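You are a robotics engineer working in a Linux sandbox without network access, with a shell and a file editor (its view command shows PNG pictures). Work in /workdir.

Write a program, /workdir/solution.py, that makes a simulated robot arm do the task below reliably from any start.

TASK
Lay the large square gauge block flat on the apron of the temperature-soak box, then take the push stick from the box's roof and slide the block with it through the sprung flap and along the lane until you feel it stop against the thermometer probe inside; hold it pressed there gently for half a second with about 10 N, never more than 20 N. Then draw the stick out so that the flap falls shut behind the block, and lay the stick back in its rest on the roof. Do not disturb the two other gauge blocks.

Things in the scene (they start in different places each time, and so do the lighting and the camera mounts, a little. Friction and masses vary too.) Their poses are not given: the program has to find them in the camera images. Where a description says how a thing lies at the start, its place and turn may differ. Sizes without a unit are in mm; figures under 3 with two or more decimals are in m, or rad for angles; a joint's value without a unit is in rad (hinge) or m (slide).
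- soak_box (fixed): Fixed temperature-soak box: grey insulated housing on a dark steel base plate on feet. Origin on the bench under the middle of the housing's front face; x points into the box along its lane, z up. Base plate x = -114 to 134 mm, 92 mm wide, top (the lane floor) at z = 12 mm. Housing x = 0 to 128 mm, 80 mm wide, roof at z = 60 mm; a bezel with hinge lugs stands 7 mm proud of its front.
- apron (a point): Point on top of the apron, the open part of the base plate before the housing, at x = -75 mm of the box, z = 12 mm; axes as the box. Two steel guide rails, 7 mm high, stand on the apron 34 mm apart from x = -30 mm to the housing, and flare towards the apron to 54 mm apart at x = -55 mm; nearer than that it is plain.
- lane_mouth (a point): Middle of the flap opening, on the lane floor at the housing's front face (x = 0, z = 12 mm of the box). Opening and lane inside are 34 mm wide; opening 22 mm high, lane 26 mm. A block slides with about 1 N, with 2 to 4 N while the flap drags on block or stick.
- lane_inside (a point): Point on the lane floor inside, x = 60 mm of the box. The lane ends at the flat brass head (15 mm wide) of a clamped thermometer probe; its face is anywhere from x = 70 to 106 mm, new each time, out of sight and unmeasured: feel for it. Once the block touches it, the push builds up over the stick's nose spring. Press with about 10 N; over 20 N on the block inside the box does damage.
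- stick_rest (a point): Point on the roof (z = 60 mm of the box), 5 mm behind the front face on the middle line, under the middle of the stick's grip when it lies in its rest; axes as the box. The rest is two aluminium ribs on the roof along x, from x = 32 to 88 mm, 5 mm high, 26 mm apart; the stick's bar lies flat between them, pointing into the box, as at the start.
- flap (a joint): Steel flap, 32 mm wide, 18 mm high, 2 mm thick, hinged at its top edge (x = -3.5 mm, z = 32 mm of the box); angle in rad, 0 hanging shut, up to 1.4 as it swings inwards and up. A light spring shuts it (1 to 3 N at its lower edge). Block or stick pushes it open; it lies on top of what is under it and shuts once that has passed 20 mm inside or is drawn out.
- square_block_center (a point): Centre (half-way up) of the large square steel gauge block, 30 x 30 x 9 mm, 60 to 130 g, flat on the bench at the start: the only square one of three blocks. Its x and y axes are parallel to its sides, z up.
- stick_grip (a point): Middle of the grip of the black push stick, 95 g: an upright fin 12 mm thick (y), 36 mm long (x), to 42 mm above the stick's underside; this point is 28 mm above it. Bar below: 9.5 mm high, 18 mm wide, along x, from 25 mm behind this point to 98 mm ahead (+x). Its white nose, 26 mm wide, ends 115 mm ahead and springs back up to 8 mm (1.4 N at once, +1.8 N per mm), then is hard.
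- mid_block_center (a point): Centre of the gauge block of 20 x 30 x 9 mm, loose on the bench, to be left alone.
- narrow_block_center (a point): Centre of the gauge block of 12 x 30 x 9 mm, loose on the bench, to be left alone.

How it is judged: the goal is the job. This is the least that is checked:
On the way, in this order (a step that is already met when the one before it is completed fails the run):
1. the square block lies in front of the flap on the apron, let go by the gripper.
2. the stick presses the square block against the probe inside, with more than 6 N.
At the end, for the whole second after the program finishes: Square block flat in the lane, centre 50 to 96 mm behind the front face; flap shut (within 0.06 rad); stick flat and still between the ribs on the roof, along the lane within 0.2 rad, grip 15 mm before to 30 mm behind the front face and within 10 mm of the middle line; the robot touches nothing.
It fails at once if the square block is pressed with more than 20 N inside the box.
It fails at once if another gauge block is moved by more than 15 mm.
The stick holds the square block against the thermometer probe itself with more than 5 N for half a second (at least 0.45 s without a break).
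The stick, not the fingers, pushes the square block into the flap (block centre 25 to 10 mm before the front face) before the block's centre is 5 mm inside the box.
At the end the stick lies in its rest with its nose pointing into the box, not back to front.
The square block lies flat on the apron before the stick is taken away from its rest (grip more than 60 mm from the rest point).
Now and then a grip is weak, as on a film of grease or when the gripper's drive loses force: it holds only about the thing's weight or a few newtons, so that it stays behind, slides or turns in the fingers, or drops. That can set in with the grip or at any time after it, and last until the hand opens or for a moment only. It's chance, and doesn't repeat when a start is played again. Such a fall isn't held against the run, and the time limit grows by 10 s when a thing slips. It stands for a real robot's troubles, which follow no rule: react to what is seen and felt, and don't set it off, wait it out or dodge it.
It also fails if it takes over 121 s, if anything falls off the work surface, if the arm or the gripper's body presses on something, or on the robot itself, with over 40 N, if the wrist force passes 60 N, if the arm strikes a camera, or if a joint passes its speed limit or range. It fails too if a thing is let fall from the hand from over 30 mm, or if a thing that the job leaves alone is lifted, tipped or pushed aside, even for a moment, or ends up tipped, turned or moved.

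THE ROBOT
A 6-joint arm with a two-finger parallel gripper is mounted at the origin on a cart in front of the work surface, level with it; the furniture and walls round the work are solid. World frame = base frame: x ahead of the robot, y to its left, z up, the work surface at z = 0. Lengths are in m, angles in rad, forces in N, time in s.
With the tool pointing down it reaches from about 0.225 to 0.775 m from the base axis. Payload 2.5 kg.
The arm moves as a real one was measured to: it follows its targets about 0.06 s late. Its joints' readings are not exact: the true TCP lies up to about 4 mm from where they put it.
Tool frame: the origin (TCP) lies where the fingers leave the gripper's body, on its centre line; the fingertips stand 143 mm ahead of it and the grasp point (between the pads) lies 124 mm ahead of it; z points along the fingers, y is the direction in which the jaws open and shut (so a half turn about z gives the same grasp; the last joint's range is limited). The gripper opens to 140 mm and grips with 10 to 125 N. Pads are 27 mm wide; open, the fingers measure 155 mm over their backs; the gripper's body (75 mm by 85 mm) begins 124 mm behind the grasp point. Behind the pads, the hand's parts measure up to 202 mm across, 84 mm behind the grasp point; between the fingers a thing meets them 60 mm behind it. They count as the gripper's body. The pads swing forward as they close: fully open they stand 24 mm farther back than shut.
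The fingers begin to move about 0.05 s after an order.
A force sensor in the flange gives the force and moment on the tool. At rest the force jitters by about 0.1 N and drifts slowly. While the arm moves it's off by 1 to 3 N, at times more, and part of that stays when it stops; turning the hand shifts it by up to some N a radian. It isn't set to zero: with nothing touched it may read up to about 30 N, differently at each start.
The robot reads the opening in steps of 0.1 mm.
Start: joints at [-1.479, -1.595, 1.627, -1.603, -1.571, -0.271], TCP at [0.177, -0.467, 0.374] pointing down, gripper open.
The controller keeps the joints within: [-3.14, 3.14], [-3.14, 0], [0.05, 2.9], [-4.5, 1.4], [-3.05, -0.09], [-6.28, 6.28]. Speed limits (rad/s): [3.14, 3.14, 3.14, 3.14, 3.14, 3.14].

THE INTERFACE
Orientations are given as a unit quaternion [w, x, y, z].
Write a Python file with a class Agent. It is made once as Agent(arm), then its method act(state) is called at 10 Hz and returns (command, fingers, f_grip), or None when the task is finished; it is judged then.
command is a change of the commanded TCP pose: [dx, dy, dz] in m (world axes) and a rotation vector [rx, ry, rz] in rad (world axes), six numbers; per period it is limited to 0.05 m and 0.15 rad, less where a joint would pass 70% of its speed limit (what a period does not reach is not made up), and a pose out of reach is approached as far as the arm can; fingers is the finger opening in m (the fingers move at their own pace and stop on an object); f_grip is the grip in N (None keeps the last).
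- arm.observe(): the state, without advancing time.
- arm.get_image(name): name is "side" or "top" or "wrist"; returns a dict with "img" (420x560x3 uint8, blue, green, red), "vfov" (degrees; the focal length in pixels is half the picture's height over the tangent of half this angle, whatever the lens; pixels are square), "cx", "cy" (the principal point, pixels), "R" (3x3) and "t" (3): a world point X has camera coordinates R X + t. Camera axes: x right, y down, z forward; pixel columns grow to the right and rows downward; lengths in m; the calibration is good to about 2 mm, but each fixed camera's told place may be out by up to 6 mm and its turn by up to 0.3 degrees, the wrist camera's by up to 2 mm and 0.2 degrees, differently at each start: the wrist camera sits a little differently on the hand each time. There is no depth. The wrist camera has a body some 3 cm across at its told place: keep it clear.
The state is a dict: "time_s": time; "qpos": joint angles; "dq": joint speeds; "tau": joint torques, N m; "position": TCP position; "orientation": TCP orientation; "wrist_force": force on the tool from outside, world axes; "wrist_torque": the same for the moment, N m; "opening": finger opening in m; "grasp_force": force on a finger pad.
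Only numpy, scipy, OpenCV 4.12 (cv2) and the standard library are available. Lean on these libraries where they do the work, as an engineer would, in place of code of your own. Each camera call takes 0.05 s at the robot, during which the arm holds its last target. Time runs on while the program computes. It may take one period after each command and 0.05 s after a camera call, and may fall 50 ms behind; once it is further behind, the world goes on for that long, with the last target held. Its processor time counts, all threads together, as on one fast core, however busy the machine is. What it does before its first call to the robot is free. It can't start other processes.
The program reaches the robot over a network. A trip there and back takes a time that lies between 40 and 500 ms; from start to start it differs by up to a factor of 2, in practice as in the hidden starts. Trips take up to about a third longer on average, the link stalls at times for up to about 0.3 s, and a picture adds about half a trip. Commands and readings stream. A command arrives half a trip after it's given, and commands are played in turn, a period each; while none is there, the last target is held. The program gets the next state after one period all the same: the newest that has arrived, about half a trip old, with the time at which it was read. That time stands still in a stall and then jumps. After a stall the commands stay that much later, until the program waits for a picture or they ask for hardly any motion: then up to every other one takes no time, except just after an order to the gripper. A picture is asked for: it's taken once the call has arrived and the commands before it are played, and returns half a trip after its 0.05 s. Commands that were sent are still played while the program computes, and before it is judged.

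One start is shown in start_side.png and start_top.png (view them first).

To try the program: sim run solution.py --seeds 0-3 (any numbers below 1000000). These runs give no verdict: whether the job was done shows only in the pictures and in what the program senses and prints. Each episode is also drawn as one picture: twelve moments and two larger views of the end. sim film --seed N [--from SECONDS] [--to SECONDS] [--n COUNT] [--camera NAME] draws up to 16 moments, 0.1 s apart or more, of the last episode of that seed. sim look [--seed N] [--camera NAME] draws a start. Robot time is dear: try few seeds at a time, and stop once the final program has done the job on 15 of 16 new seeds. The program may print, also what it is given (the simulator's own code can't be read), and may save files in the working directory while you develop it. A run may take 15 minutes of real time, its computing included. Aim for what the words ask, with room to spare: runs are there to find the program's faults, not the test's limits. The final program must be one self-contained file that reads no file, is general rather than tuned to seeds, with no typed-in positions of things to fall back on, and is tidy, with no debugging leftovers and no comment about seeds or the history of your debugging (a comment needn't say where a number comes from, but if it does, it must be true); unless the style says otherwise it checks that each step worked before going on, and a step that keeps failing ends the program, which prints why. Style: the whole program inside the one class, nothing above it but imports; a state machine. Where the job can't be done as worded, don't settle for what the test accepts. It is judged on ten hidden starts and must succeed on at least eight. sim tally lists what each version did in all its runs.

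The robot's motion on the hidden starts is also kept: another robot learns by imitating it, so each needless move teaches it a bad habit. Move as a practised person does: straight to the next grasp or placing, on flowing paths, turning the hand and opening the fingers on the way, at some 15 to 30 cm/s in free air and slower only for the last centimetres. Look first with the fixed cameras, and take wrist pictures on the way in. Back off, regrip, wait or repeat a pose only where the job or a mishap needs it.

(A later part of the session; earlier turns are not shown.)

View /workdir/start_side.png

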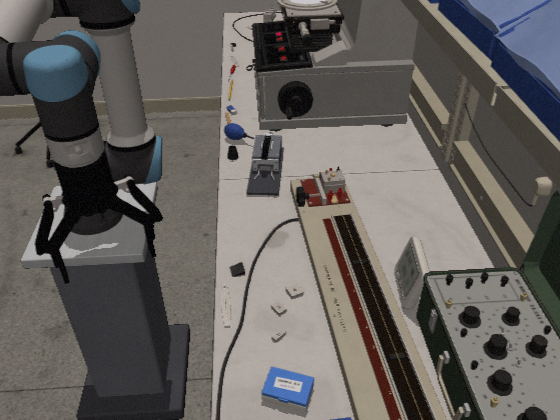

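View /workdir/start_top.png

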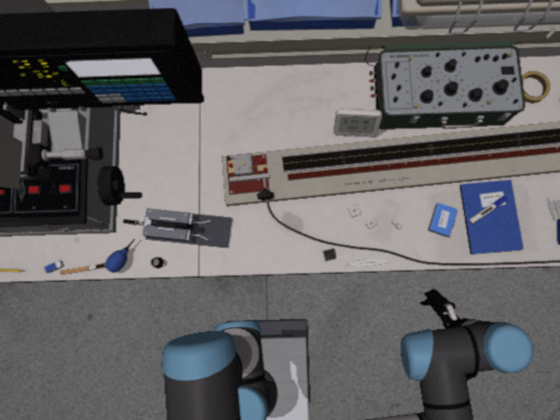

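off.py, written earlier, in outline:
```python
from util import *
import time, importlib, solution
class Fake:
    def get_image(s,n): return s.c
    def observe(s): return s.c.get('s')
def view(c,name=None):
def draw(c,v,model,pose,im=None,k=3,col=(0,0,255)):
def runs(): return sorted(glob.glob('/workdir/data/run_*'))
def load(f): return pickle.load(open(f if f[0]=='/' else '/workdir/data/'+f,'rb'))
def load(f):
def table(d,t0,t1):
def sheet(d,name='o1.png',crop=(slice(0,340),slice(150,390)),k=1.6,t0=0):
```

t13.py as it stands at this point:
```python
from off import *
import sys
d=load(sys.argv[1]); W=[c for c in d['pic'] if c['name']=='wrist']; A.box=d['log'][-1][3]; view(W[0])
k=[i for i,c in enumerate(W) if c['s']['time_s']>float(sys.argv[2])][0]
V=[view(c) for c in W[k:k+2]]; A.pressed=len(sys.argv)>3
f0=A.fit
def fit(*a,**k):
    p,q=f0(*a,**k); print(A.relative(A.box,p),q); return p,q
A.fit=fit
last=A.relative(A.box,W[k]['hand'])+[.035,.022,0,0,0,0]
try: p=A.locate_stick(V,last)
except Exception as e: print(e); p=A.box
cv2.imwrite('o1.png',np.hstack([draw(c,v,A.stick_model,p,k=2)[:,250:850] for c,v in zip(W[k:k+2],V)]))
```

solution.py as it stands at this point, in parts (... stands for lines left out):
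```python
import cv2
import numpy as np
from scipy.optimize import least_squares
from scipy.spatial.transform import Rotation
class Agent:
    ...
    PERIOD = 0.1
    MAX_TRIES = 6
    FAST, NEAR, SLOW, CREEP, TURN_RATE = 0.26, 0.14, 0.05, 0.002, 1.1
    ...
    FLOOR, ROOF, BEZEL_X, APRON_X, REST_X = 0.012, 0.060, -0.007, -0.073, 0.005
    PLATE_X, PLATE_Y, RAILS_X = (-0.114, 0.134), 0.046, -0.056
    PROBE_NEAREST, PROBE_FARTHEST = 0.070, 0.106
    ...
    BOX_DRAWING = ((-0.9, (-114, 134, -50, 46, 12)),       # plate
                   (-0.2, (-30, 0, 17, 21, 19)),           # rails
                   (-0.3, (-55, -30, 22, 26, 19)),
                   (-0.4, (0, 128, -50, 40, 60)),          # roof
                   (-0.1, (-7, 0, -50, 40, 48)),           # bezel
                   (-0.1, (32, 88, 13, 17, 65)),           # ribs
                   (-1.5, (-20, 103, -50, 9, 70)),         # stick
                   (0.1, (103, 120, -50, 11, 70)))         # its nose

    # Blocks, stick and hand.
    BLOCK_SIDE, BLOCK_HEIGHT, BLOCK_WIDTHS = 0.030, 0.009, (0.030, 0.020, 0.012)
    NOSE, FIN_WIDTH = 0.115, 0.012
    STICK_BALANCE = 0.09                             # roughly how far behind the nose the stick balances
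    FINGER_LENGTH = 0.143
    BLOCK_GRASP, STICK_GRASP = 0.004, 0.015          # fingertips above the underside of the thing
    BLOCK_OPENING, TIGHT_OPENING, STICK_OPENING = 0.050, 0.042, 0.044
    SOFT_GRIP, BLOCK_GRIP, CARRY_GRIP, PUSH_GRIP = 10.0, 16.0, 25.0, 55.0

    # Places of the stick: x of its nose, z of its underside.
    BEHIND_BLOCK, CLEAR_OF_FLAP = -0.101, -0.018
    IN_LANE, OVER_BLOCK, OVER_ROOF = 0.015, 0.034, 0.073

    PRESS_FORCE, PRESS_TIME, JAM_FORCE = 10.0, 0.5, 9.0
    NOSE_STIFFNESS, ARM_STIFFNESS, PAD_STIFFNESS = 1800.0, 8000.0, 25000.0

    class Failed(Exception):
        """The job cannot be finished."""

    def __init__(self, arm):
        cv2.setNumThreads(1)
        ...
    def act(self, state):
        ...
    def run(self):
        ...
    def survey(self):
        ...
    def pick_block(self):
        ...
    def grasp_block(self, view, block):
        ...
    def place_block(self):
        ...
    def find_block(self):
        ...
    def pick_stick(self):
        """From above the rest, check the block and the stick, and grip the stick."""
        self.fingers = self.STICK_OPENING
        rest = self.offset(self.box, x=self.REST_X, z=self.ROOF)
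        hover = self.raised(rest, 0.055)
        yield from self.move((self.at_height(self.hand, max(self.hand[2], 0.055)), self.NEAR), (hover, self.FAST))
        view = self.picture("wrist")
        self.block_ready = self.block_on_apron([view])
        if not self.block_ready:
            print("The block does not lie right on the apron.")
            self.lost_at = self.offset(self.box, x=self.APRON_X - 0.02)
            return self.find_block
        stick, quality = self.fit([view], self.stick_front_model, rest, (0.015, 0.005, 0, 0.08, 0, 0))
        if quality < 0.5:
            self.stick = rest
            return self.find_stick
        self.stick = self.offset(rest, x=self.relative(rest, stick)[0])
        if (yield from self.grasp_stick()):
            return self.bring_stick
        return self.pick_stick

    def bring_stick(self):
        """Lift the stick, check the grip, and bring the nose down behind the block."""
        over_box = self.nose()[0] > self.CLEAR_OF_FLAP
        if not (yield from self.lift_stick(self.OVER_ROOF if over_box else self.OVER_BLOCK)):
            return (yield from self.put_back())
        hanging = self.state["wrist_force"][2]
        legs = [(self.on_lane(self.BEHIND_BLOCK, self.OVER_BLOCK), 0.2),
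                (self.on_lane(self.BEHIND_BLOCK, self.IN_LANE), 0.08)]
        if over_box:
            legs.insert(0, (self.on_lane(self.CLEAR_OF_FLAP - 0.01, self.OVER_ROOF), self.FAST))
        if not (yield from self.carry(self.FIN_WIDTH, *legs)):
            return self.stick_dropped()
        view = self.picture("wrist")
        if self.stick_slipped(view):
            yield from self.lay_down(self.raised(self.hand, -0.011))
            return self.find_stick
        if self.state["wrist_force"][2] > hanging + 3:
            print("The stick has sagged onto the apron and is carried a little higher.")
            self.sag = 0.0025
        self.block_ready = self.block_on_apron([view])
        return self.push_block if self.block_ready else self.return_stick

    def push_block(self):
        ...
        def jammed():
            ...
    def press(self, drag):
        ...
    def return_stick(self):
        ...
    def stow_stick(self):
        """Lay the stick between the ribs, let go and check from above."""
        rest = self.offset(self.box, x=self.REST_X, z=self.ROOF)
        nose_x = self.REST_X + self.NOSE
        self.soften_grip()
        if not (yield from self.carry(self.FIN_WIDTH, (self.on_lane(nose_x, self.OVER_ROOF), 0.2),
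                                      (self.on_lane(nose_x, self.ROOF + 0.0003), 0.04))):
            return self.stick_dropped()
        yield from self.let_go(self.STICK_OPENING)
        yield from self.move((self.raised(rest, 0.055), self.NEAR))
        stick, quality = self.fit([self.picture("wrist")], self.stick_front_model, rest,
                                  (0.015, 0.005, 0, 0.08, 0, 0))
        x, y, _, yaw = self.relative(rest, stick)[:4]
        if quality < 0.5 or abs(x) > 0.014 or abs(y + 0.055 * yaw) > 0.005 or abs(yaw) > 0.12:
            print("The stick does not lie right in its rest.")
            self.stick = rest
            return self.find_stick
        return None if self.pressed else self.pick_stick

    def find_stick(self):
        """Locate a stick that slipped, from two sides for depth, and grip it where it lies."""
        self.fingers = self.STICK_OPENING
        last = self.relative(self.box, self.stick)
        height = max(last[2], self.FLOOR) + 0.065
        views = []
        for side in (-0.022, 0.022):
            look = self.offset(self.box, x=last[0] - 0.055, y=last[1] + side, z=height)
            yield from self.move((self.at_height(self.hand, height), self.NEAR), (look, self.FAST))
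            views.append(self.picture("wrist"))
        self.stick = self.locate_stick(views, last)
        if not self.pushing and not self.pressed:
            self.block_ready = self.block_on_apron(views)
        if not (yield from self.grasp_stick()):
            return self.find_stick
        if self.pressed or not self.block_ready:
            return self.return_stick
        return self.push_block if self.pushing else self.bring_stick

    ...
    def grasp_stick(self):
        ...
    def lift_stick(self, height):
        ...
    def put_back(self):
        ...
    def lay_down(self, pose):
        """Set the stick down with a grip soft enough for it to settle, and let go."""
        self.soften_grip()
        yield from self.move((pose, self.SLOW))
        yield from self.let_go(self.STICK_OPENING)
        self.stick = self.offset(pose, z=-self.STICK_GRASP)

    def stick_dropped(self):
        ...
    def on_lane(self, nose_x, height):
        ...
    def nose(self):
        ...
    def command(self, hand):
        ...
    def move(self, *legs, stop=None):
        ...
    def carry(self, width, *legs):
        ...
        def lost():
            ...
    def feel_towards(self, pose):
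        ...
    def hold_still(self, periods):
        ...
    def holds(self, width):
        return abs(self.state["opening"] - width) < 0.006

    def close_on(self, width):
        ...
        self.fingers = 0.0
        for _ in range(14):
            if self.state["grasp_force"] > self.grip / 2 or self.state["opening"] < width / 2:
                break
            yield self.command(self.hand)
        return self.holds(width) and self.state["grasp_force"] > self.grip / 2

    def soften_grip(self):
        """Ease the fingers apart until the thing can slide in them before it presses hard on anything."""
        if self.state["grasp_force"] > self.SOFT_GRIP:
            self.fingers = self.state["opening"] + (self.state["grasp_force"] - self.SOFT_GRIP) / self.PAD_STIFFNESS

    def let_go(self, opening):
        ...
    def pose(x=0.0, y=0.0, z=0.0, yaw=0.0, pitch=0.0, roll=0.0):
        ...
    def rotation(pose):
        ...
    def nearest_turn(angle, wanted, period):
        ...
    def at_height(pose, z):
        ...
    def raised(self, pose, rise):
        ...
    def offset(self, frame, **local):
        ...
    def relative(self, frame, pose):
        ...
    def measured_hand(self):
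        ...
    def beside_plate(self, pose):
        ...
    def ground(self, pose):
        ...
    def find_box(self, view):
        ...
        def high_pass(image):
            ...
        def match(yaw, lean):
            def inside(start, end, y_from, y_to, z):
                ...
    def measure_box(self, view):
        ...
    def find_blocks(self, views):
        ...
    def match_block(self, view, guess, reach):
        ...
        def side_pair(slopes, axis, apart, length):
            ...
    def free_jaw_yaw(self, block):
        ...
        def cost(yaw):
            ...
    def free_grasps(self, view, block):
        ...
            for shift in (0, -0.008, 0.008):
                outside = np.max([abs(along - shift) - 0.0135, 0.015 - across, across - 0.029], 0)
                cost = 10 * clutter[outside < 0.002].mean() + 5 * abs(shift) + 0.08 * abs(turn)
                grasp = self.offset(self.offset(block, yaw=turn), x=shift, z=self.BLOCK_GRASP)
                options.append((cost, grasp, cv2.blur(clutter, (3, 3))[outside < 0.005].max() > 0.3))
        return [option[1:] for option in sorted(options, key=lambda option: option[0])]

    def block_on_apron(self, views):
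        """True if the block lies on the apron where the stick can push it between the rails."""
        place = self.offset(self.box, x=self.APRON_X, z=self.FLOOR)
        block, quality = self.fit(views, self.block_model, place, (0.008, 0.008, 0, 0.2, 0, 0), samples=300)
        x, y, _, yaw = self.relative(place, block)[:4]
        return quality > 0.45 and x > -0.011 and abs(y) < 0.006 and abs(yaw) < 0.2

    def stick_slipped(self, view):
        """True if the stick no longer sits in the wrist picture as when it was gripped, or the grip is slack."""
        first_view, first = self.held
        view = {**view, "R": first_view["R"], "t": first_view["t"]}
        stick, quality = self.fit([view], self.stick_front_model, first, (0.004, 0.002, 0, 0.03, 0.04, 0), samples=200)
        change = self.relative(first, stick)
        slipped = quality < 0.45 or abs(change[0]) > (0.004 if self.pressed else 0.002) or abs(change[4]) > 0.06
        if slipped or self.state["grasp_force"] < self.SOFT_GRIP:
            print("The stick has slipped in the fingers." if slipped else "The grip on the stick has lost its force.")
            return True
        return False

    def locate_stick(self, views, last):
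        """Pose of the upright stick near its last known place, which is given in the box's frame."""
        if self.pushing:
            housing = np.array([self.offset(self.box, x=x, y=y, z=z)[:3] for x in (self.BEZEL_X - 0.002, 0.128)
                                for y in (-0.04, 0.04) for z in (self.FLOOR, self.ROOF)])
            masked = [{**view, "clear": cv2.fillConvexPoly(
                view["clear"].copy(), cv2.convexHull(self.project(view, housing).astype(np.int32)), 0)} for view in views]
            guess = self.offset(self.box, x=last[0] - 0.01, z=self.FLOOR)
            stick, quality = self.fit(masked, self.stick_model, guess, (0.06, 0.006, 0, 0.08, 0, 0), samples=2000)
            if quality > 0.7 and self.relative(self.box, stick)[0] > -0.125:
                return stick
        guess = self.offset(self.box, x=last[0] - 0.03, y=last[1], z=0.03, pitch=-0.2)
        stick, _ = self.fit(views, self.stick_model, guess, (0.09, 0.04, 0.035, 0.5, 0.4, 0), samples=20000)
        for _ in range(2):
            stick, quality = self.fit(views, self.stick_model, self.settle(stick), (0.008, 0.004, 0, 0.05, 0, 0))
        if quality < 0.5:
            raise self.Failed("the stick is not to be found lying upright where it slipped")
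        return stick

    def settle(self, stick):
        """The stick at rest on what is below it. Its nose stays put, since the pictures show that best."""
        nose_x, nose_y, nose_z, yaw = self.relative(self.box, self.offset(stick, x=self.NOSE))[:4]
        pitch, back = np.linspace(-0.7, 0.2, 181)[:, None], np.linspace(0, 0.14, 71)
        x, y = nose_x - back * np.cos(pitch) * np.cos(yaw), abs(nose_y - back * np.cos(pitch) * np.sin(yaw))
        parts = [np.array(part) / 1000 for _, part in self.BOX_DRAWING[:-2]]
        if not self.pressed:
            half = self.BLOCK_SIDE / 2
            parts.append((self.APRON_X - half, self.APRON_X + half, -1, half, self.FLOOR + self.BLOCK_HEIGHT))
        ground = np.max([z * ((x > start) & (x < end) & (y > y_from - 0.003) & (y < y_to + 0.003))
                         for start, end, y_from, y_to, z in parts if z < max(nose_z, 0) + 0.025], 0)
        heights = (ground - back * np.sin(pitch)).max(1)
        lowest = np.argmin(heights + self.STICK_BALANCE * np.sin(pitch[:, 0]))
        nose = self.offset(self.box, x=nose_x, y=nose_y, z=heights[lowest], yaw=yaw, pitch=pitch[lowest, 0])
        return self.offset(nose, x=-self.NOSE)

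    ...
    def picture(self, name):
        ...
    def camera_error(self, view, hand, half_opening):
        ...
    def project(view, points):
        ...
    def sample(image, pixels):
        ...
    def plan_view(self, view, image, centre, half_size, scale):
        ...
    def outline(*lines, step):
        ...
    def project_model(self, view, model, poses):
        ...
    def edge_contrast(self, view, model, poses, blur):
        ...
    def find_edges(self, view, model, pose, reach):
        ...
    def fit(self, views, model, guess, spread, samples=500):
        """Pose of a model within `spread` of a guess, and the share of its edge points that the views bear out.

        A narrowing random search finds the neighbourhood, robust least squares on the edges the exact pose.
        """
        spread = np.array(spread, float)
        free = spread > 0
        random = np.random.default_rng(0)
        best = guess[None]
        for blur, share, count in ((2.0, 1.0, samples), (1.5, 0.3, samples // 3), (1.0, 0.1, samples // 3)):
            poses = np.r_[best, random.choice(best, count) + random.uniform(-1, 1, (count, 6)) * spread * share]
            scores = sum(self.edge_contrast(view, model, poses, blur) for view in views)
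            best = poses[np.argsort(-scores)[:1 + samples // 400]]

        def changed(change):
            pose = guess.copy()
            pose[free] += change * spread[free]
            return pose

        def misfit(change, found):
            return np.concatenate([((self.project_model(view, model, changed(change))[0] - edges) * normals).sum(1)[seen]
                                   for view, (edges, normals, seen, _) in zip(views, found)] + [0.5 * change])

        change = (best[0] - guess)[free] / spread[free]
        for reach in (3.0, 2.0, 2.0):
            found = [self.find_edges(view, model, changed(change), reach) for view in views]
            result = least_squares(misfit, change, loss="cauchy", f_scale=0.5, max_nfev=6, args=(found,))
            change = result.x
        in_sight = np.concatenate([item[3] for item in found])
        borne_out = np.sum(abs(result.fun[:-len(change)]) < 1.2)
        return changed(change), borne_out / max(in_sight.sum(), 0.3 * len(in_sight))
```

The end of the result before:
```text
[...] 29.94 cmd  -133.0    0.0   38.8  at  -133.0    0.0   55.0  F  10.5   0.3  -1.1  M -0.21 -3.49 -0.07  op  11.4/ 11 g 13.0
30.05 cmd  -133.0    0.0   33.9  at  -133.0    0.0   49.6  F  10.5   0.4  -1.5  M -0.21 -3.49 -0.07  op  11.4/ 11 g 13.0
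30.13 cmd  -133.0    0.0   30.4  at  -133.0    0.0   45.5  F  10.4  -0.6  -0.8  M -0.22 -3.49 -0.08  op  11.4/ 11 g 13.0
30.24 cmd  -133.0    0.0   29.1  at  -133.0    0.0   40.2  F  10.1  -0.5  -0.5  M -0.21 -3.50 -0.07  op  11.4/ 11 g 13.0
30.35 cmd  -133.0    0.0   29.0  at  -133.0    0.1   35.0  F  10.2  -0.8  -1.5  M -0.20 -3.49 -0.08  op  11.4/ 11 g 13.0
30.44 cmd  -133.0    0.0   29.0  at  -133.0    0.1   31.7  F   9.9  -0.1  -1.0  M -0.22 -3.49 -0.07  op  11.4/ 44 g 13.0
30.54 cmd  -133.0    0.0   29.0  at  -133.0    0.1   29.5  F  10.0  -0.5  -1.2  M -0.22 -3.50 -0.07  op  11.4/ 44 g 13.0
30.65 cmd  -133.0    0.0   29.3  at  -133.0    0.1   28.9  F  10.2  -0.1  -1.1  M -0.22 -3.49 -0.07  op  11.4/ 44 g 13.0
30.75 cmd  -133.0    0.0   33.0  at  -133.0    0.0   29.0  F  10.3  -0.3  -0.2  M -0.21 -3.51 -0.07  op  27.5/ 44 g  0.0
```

```bash
cd /workdir && cat > t14.py <<'E'
from off import *
d=load('run_1799223455.8693.pkl'); W=[c for c in d['pic'] if c['name']=='wrist']; A.box=d['log'][-1][3]; view(W[0])
C=[c for c in W if 18<c['s']['time_s']<23]
cv2.imwrite('o1.png',np.hstack([draw(c,view(c),A.stick_model,A.offset(A.box,x=-.096,z=.012),k=3)[:1100,550:1100] for c in C]))
E
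python3 t14.py
```

View /workdir/o1.png

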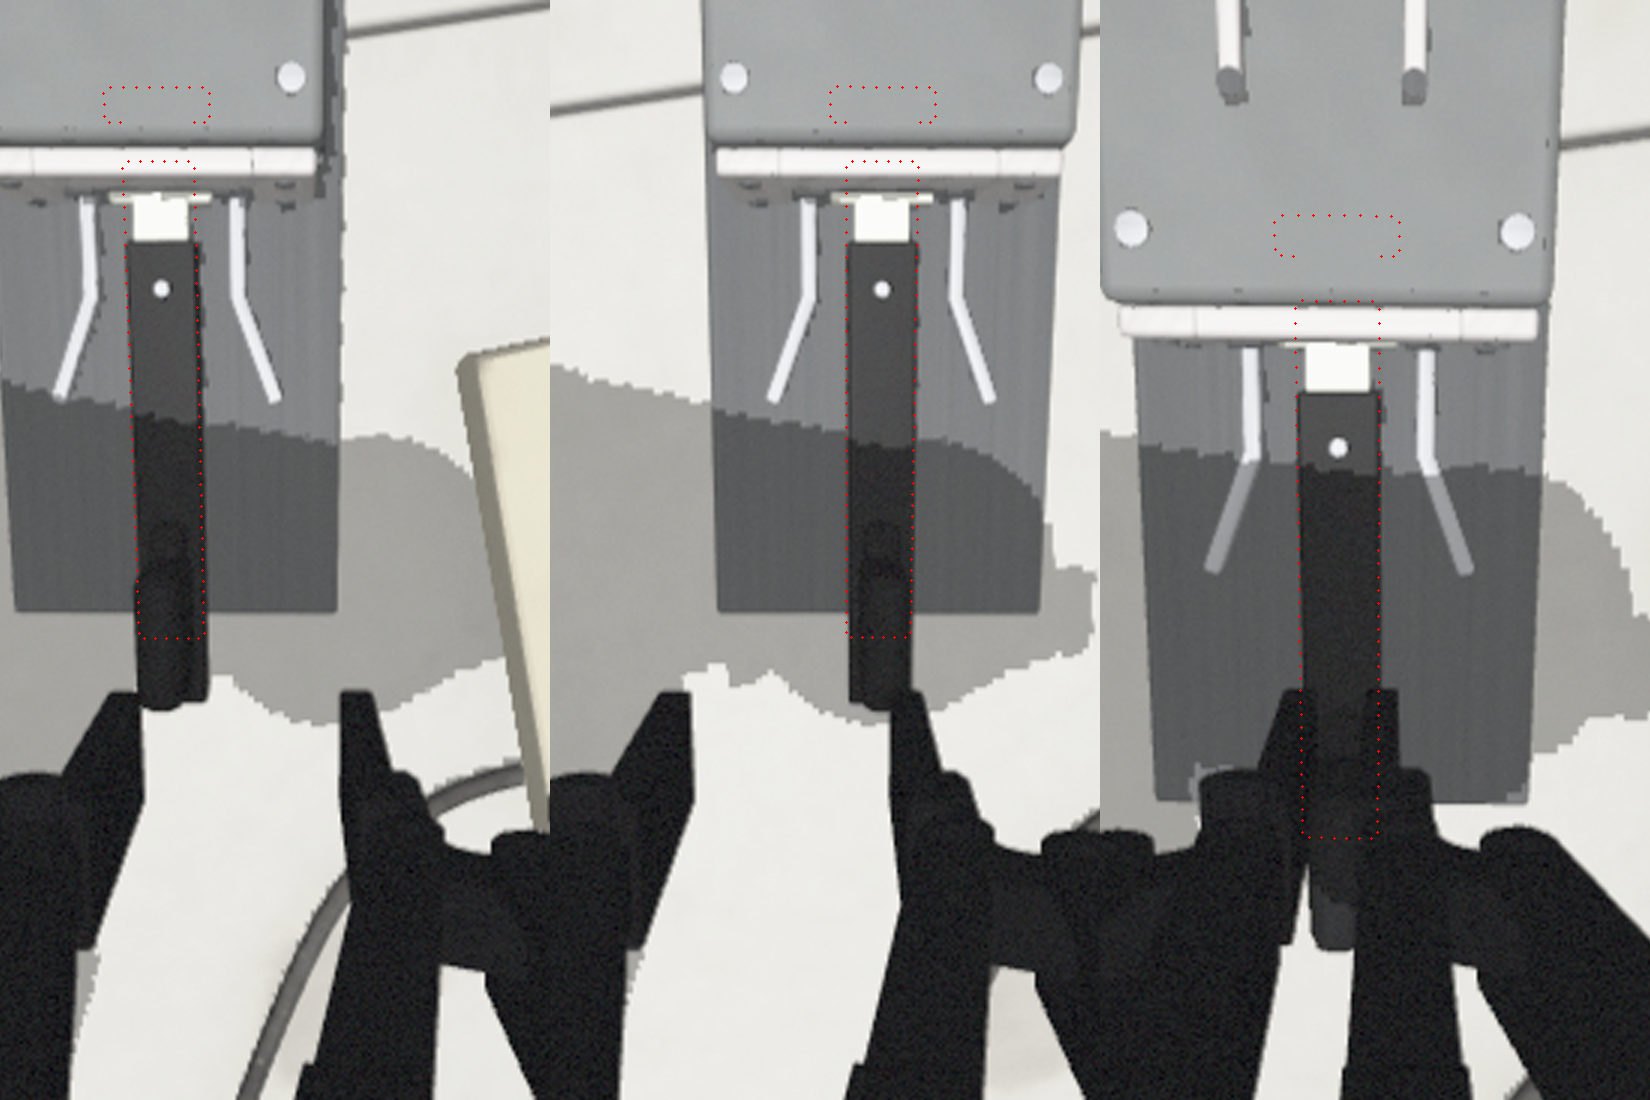

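```bash
cd /workdir && python3 - <<'E'
s=open('solution.py').read()
def rep(a,b):
    global s
    assert s.count(a)==1,a
    s=s.replace(a,b)
i=s.index('        spread = np.array(spread, float)'); j=s.index('        in_sight = np.concatenate([item[3]')
s=s[:i]+'''        steps = np.diag(np.array(spread, float))
        steps[:, :3] = Rotation.from_euler("z", guess[3]).apply(steps[:, :3])
        steps = steps[np.nonzero(spread)]
        random = np.random.default_rng(0)
        best = np.zeros((1, len(steps)))
        for blur, share, count in ((2.0, 1.0, samples), (1.5, 0.3, samples // 3), (1.0, 0.1, samples // 3)):
            changes = np.r_[best, random.choice(best, count) + random.uniform(-share, share, (count, len(steps)))]
            scores = sum(self.edge_contrast(view, model, guess + changes @ steps, blur) for view in views)
            best = changes[np.argsort(-scores)[:1 + samples // 400]]

        def misfit(change, found):
            pose = guess + change @ steps
            return np.concatenate([((self.project_model(view, model, pose)[0] - edges) * normals).sum(1)[seen]
                                   for view, (edges, normals, seen, _) in zip(views, found)] + [0.5 * change])

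        change = best[0]
        for reach in (3.0, 2.0, 2.0):
            found = [self.find_edges(view, model, guess + change @ steps, reach) for view in views]
            result = least_squares(misfit, change, loss="cauchy", f_scale=0.5, max_nfev=6, args=(found,))
            change = result.x
'''+s[j:]
rep("return changed(change), borne_out","return guess + change @ steps, borne_out")
rep('''        """Pose of a model within `spread` of a guess, and the share of its edge points that the views bear out.

''','''        """Pose of a model near a guess, and the share of its edge points that the views bear out.

        `spread` is how far off the guess may be: along it, across it, in height, in yaw, pitch and roll.
''')
open('solution.py','w').write(s)
E
cat > t15.py <<'E'
from off import *
import sys
for f in runs()[-22:]:
    d=load(f); W=[c for c in d['pic'] if c['name']=='wrist']; A.box=d['log'][-1][3]; A.camera_shift=None
    if len(W)<5: continue
    view(W[0]); print(f[-13:-4],end=': '); held=None; rest=A.offset(A.box,x=.005,z=.06)
    for c in W[1:]:
        h=A.relative(A.box,c['hand']); v=view(c); op=c['s']['opening']
        if abs(h[2]-.115)<.003 and abs(h[0]-.005)<.003 and op>.03:
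            p,q=A.fit([v],A.stick_front_model,rest,(0.015,0.005,0,0.08,0,0),samples=1000); r=A.relative(rest,p); print('[R %.1f %.1f %.2f q%.2f]'%(*r[:2]*1e3,r[3],q),end=' ')
        elif abs(h[2]-.075)<.002 and abs(h[0])<.02:
            p,q=A.fit([v],A.stick_front_model,A.offset(c['hand'],z=-.015),(0.004,0.002,0,0.03,0.03,0)); held=v,p; r=A.relative(c['hand'],p); print('[H %.1f %.3f q%.2f]'%(r[0]*1e3,r[4],q),end=' ')
        elif held and 0.008<op<.013:
            v={**v,'R':held[0]['R'],'t':held[0]['t']}
            p,q=A.fit([v],A.stick_front_model,held[1],eval(sys.argv[1]),samples=600); r=A.relative(held[1],p); print('(%.1f %.3f q%.2f)'%(r[0]*1e3,r[4],q),end=' ')
    print()
E
python3 t15.py "(0.012,0.002,0,0.03,0.04,0)"
```

```text
221993.13: [R -5.5 0.1 -0.01 q1.00] 
2536.2709: [R 1.1 2.6 -0.01 q0.99] [H 0.2 -0.018 q0.98] (0.0 -0.008 q0.97) (-0.0 0.002 q1.00) (-0.0 -0.013 q0.99) [R -0.3 0.1 -0.00 q1.00] 
2536.3252: [R -0.5 1.8 -0.00 q0.85] [H 0.0 -0.016 q0.93] (0.0 -0.003 q1.00) (0.1 -0.007 q1.00) (0.1 -0.037 q1.00) [R -0.3 0.4 -0.01 q0.89] 
2633.2491: [R 3.7 0.2 0.02 q1.00] [H 0.0 -0.003 q1.00] (-0.0 0.000 q1.00) (-0.0 0.000 q1.00) (-0.0 -0.013 q0.99) [R -0.1 -0.7 0.01 q1.00] 
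2633.2883: [R 3.7 2.4 -0.02 q1.00] [H -0.1 -0.004 q1.00] (-0.0 0.005 q1.00) (-0.9 0.036 q1.00) (-1.4 0.023 q0.98) [R -0.1 -1.3 0.00 q1.00] 
2633.3860: [R 2.6 -0.4 0.00 q1.00] [H 0.0 -0.043 q1.00] (0.0 0.004 q1.00) (-1.1 0.041 q1.00) (-1.6 0.035 q0.99) [R -0.0 -0.7 -0.00 q1.00] 
3086.6164: [R -5.5 -1.7 0.01 q0.84] [H 0.0 -0.001 q1.00] (-0.0 0.005 q0.97) (-0.0 0.000 q1.00) (-0.2 -0.008 q0.96) [R -0.1 -0.1 -0.00 q0.96] 
3086.8304: [R -0.6 1.5 0.00 q1.00] [H -0.1 -0.017 q1.00] (-4.0 0.124 q1.00) [R -1.0 -0.2 -0.00 q0.96] [H -0.1 -0.015 q1.00] (-0.1 -0.006 q1.00) (-0.0 0.001 q1.00) (-2.8 -0.001 q0.98) [R -1.8 -0.6 -0.00 q0.90] 
3310.7426: [R -0.4 2.9 0.01 q0.92] [H 0.2 -0.015 q0.99] (-0.0 -0.001 q1.00) (-0.0 0.003 q1.00) (-0.0 -0.021 q0.99) [R 0.1 -0.0 0.00 q0.98] 
3310.7893: [R -4.3 4.4 -0.02 q0.89] [H 0.2 -0.012 q1.00] (-0.0 0.005 q1.00) (-0.0 0.005 q1.00) (-0.0 -0.002 q0.99) [R 0.0 -0.1 0.00 q1.00] 
3311.0314: [R -2.8 2.6 0.00 q0.78] [H 0.1 -0.007 q1.00] (-0.1 0.007 q1.00) 
3311.0675: [R 1.6 -2.5 -0.01 q1.00] [H 0.1 -0.000 q1.00] (0.0 -0.003 q1.00) 
3455.6000: [R -2.8 2.6 0.00 q0.78] [H 0.2 -0.016 q1.00] (-0.1 0.013 q1.00) (6.7 -0.017 q0.85) (-0.4 0.528 q0.78) [R 4.0 4.4 0.00 q0.34] 
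3455.6556: [R 1.6 -2.6 -0.01 q1.00] [H 0.2 -0.001 q1.00] (0.1 -0.002 q1.00) (-0.1 0.015 q1.00) (-1.7 0.193 q1.00) (0.6 0.002 q1.00) (0.6 0.004 q0.98) [R 0.4 -0.6 0.00 q1.00] [R 0.4 -0.6 0.00 q1.00] [H 0.2 0.005 q0.99] (0.0 -0.000 q1.00) (0.0 0.006 q1.00) (-0.0 -0.013 q1.00) [R 0.0 0.1 -0.00 q1.00] 
3455.8693: [R -6.0 0.0 -0.02 q0.95] [H -0.2 -0.014 q1.00] (-0.0 -0.002 q1.00) (0.0 0.002 q1.00) (-6.7 -0.041 q0.73) (-18.3 -0.006 q0.98) [R 3.6 -3.7 -0.00 q0.31] 
3455.9386: [R 2.5 -0.1 -0.01 q1.00] [H -0.1 0.008 q0.99] (-0.0 -0.003 q0.98) (-0.0 -0.007 q1.00) (-0.1 -0.024 q0.94) [R 4.2 -2.4 -0.02 q0.31]
```

```bash
cd /workdir && python3 - <<'E'
s=open('solution.py').read()
def rep(a,b):
    global s
    assert s.count(a)==1,a
    s=s.replace(a,b)
# pick_stick: stick first
rep('''        self.block_ready = self.block_on_apron([view])
        if not self.block_ready:
            print("The block does not lie right on the apron.")
            self.lost_at = self.offset(self.box, x=self.APRON_X - 0.02)
            return self.find_block
        stick, quality = self.fit([view], self.stick_front_model, rest, (0.015, 0.005, 0, 0.08, 0, 0))
        if quality < 0.5:
            self.stick = rest
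            return self.find_stick
        self.stick = self.offset(rest, x=self.relative(rest, stick)[0])
''','''        self.block_ready, seen = self.block_on_apron(view), self.stick_in_rest(view)
        self.stick = rest
        if seen is None:
            return self.find_stick
        if not self.block_ready:
            self.lost_at = self.offset(self.box, x=self.APRON_X - 0.02)
            return self.find_block
        self.stick = self.offset(rest, x=seen[0])
''')
rep('''        legs = [(self.on_lane(self.BEHIND_BLOCK, self.OVER_BLOCK), 0.2),
                (self.on_lane(self.BEHIND_BLOCK, self.IN_LANE), 0.08)]
        if over_box:
            legs.insert(0, (self.on_lane(self.CLEAR_OF_FLAP - 0.01, self.OVER_ROOF), self.FAST))
''','''        legs = [(self.on_lane(self.BEHIND_BLOCK, self.OVER_BLOCK), 0.16),
                (self.on_lane(self.BEHIND_BLOCK, self.IN_LANE), 0.08)]
        if over_box:
            # Staying high until past the block keeps even a drooping nose off it.
            legs.insert(0, (self.on_lane(self.BEHIND_BLOCK + 0.012, self.OVER_ROOF), self.FAST))
''')
rep('''        if self.stick_slipped(view):
            yield from self.lay_down(self.raised(self.hand, -0.011))
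            return self.find_stick
''','''        self.block_ready = self.block_on_apron(view)
        self.stick = self.offset(self.box, x=self.BEHIND_BLOCK - self.NOSE, z=0.002)
        if self.stick_slipped(view):
            return (yield from self.put_back())
''')
rep('''        self.block_ready = self.block_on_apron([view])
        return self.push_block if''','''        return self.push_block if''')
rep('''        stick, quality = self.fit([self.picture("wrist")], self.stick_front_model, rest,
                                  (0.015, 0.005, 0, 0.08, 0, 0))
        x, y, _, yaw = self.relative(rest, stick)[:4]
        if quality < 0.5 or abs(x) > 0.014 or abs(y + 0.055 * yaw) > 0.005 or abs(yaw) > 0.12:
''','''        seen = self.stick_in_rest(self.picture("wrist"))
        if seen is None or abs(seen[0]) > 0.014 or abs(seen[1] + 0.055 * seen[3]) > 0.005 or abs(seen[3]) > 0.12:
''')
rep("        self.soften_grip()\n        if not (yield","        self.soften_grip(self.SOFT_GRIP)\n        if not (yield")
rep("        self.soften_grip()\n        yield from self.move((pose","        self.soften_grip(self.SOFT_GRIP / 2)\n        yield from self.move((pose")
rep('''    def soften_grip(self):''','''    def soften_grip(self, force):''')
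rep('''        if self.state["grasp_force"] > self.SOFT_GRIP:
            self.fingers = self.state["opening"] + (self.state["grasp_force"] - self.SOFT_GRIP) / self.PAD_STIFFNESS
''','''        self.fingers = max(self.fingers, self.FIN_WIDTH - force / self.PAD_STIFFNESS)
''')
i=s.index("        last = self.relative(self.box, self.stick)\n"); j=s.index("        if not (yield from self.grasp_stick()):\n            return self.find_stick")
s=s[:i]+'''        x, y, z = self.relative(self.box, self.stick)[:3]
        height = max(z + 0.065, 0.1)
        for x in (x, x - 0.12):
            views = []
            for side in (-0.022, 0.022):
                look = self.offset(self.box, x=x - 0.055, y=y + side, z=height)
                yield from self.move((self.at_height(self.hand, height), self.NEAR), (look, self.FAST))
                views.append(self.picture("wrist"))
            self.stick = self.locate_stick(views, x, y)
            if self.stick is not None:
                break
        else:
            raise self.Failed("the stick is not to be found lying upright where it slipped")
'''+s[j:]
rep('''abs(self.state["opening"] - width) < 0.006
''','''abs(self.state["opening"] - width) < 0.006 and self.state["grasp_force"] > 0.2
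''')
rep('''    def block_on_apron(self, views):''','''    def block_on_apron(self, view):''')
rep("self.fit(views, self.block_model","self.fit([view], self.block_model")
rep('''        return quality > 0.45 and x > -0.011 and abs(y) < 0.006 and abs(yaw) < 0.2
''','''        if quality > 0.45 and x > -0.011 and abs(y) < 0.006 and abs(yaw) < 0.2:
            return True
        print("The block does not lie right on the apron.")
        return False

    def stick_in_rest(self, view):
        """The stick's pose relative to its rest, or None if it is not seen there."""
        rest = self.offset(self.box, x=self.REST_X, z=self.ROOF)
        stick, quality = self.fit([view], self.stick_front_model, rest, (0.015, 0.005, 0, 0.08, 0, 0), samples=1000)
        return self.relative(rest, stick) if quality > 0.5 else None
''')
rep("(0.004, 0.002, 0, 0.03, 0.04, 0), samples=200)","(0.012, 0.002, 0, 0.03, 0.04, 0), samples=600)")
rep("slipped = quality < 0.45 or","slipped = quality < 0.6 or")
rep('''    def locate_stick(self, views, last):
        """Pose of the upright stick near its last known place, which is given in the box's frame."""''','''    def locate_stick(self, views, near_x, near_y):
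        """Pose of the upright stick, in the lane or near a place given in the box's frame, or None."""''')
rep('''x=last[0] - 0.01, z=self.FLOOR)''','''x=-0.085, z=self.FLOOR)''')
rep("(0.06, 0.006, 0, 0.08, 0, 0), samples=2000)","(0.05, 0.004, 0, 0.04, 0, 0), samples=4000)")
i=s.index("        guess = self.offset(self.box, x=last[0] - 0.03"); j=s.index("        nose_x, nose_y, nose_z, yaw =")
s=s[:i]+'''        guess = self.offset(self.box, x=near_x - 0.03, y=near_y, z=0.03, pitch=-0.2)
        rough, _ = self.fit(views, self.stick_model, guess, (0.09, 0.04, 0.035, 0.5, 0.4, 0), samples=20000)
        fits = [self.fit(views, self.stick_model, self.settle(rough, balance), (0.008, 0.004, 0, 0.05, 0, 0))
                for balance in self.STICK_BALANCES]
        stick, quality = max(fits, key=lambda item: item[1])
        return stick if quality > 0.6 else None

    def settle(self, stick, balance):
        """The stick at rest on what is below it. Its nose stays put, since the pictures show that best."""
'''+s[j:]
rep("self.STICK_BALANCE * np","balance * np")
rep("    STICK_BALANCE = 0.09                             # roughly how far behind the nose the stick balances\n","    STICK_BALANCES = (0.07, 0.05, 0.09)              # how far behind the nose the stick may balance\n")
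rep("NOSE_STIFFNESS, ARM_STIFFNESS, PAD_STIFFNESS = 1800.0, 8000.0, 25000.0","NOSE_STIFFNESS, ARM_STIFFNESS, PAD_STIFFNESS = 1800.0, 8000.0, 20000.0")
open('solution.py','w').write(s)
E
python3 - <<'E'
from off import *
import collections
D=collections.defaultdict(list)
for f in runs()[-16:]:
    for s,h,fi,b in load(f)['log']:
        if .0105<fi<.0119 and abs(s['opening']-fi)<.00012 and s['grasp_force']>0: D[(f[-13:-4],round(fi*1e3,2))].append(s['grasp_force'])
for k,v in D.items(): print(k,round(np.median(v),1))
E
sed -i 's/last=A.relative.*/last=A.relative(A.box,W[k]["hand"])+[.055,.022,0,0,0,0]; A.pushing=len(sys.argv)>4/; s/locate_stick(V,last)/locate_stick(V,*last[:2])/' t13.py
python3 t13.py run_1799223455.8693.pkl 18 1 1; python3 t13.py run_1799223455.8693.pkl 31 1 1;  python3 t13.py run_1799223455.6556.pkl 14; python3 t13.py run_1799223455.6556.pkl 22
```

```text
('2633.2491', 11.6) 8.3
('2633.2883', 11.47) 10.4
('2633.3860', 11.47) 10.7
('3086.6164', 11.6) 8.2
('3086.8304', 11.48) 10.5
('3310.7426', 11.6) 8.3
('3310.7893', 11.6) 8.3
('3455.6556', 11.56) 9.1
('3455.6556', 11.6) 8.2
('3455.8693', 11.28) 13.0
('3455.9386', 11.6) 17.0
[-0.1147 -0.0007  0.012   0.0063  0.      0.    ] 0.8876404494382022
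[-0.1517 -0.0004  0.012   0.003   0.      0.    ] 0.90625
[-0.1518 -0.0004  0.0129  0.0024  0.0031 -0.    ] 0.9017857142857143
[-0.1517 -0.0004  0.012   0.003   0.      0.    ] 0.90625
[-0.1517 -0.0004  0.012   0.003   0.      0.    ] 0.90625
[-0.1513 -0.0005  0.0048  0.0037 -0.195   0.    ] 0.6830357142857143
[-0.2023 -0.0074  0.0015  0.298  -0.1004  0.    ] 0.8894472361809045
[-0.2023 -0.0074  0.0027  0.2969 -0.1     0.    ] 0.8686868686868687
[-0.2023 -0.0074  0.0027  0.2969 -0.1     0.    ] 0.8686868686868687
[-0.2023 -0.0074  0.0027  0.2969 -0.1     0.    ] 0.8686868686868687
[-0.2001 -0.0089  0.0016  0.3039 -0.0899  0.    ] 0.9090909090909091
[-0.2006 -0.009   0.0026  0.3021 -0.105  -0.    ] 0.8454545454545455
[-0.2007 -0.009   0.0029  0.3021 -0.1    -0.    ] 0.8318181818181818
[-0.2006 -0.009   0.0026  0.3021 -0.105  -0.    ] 0.8454545454545455
```

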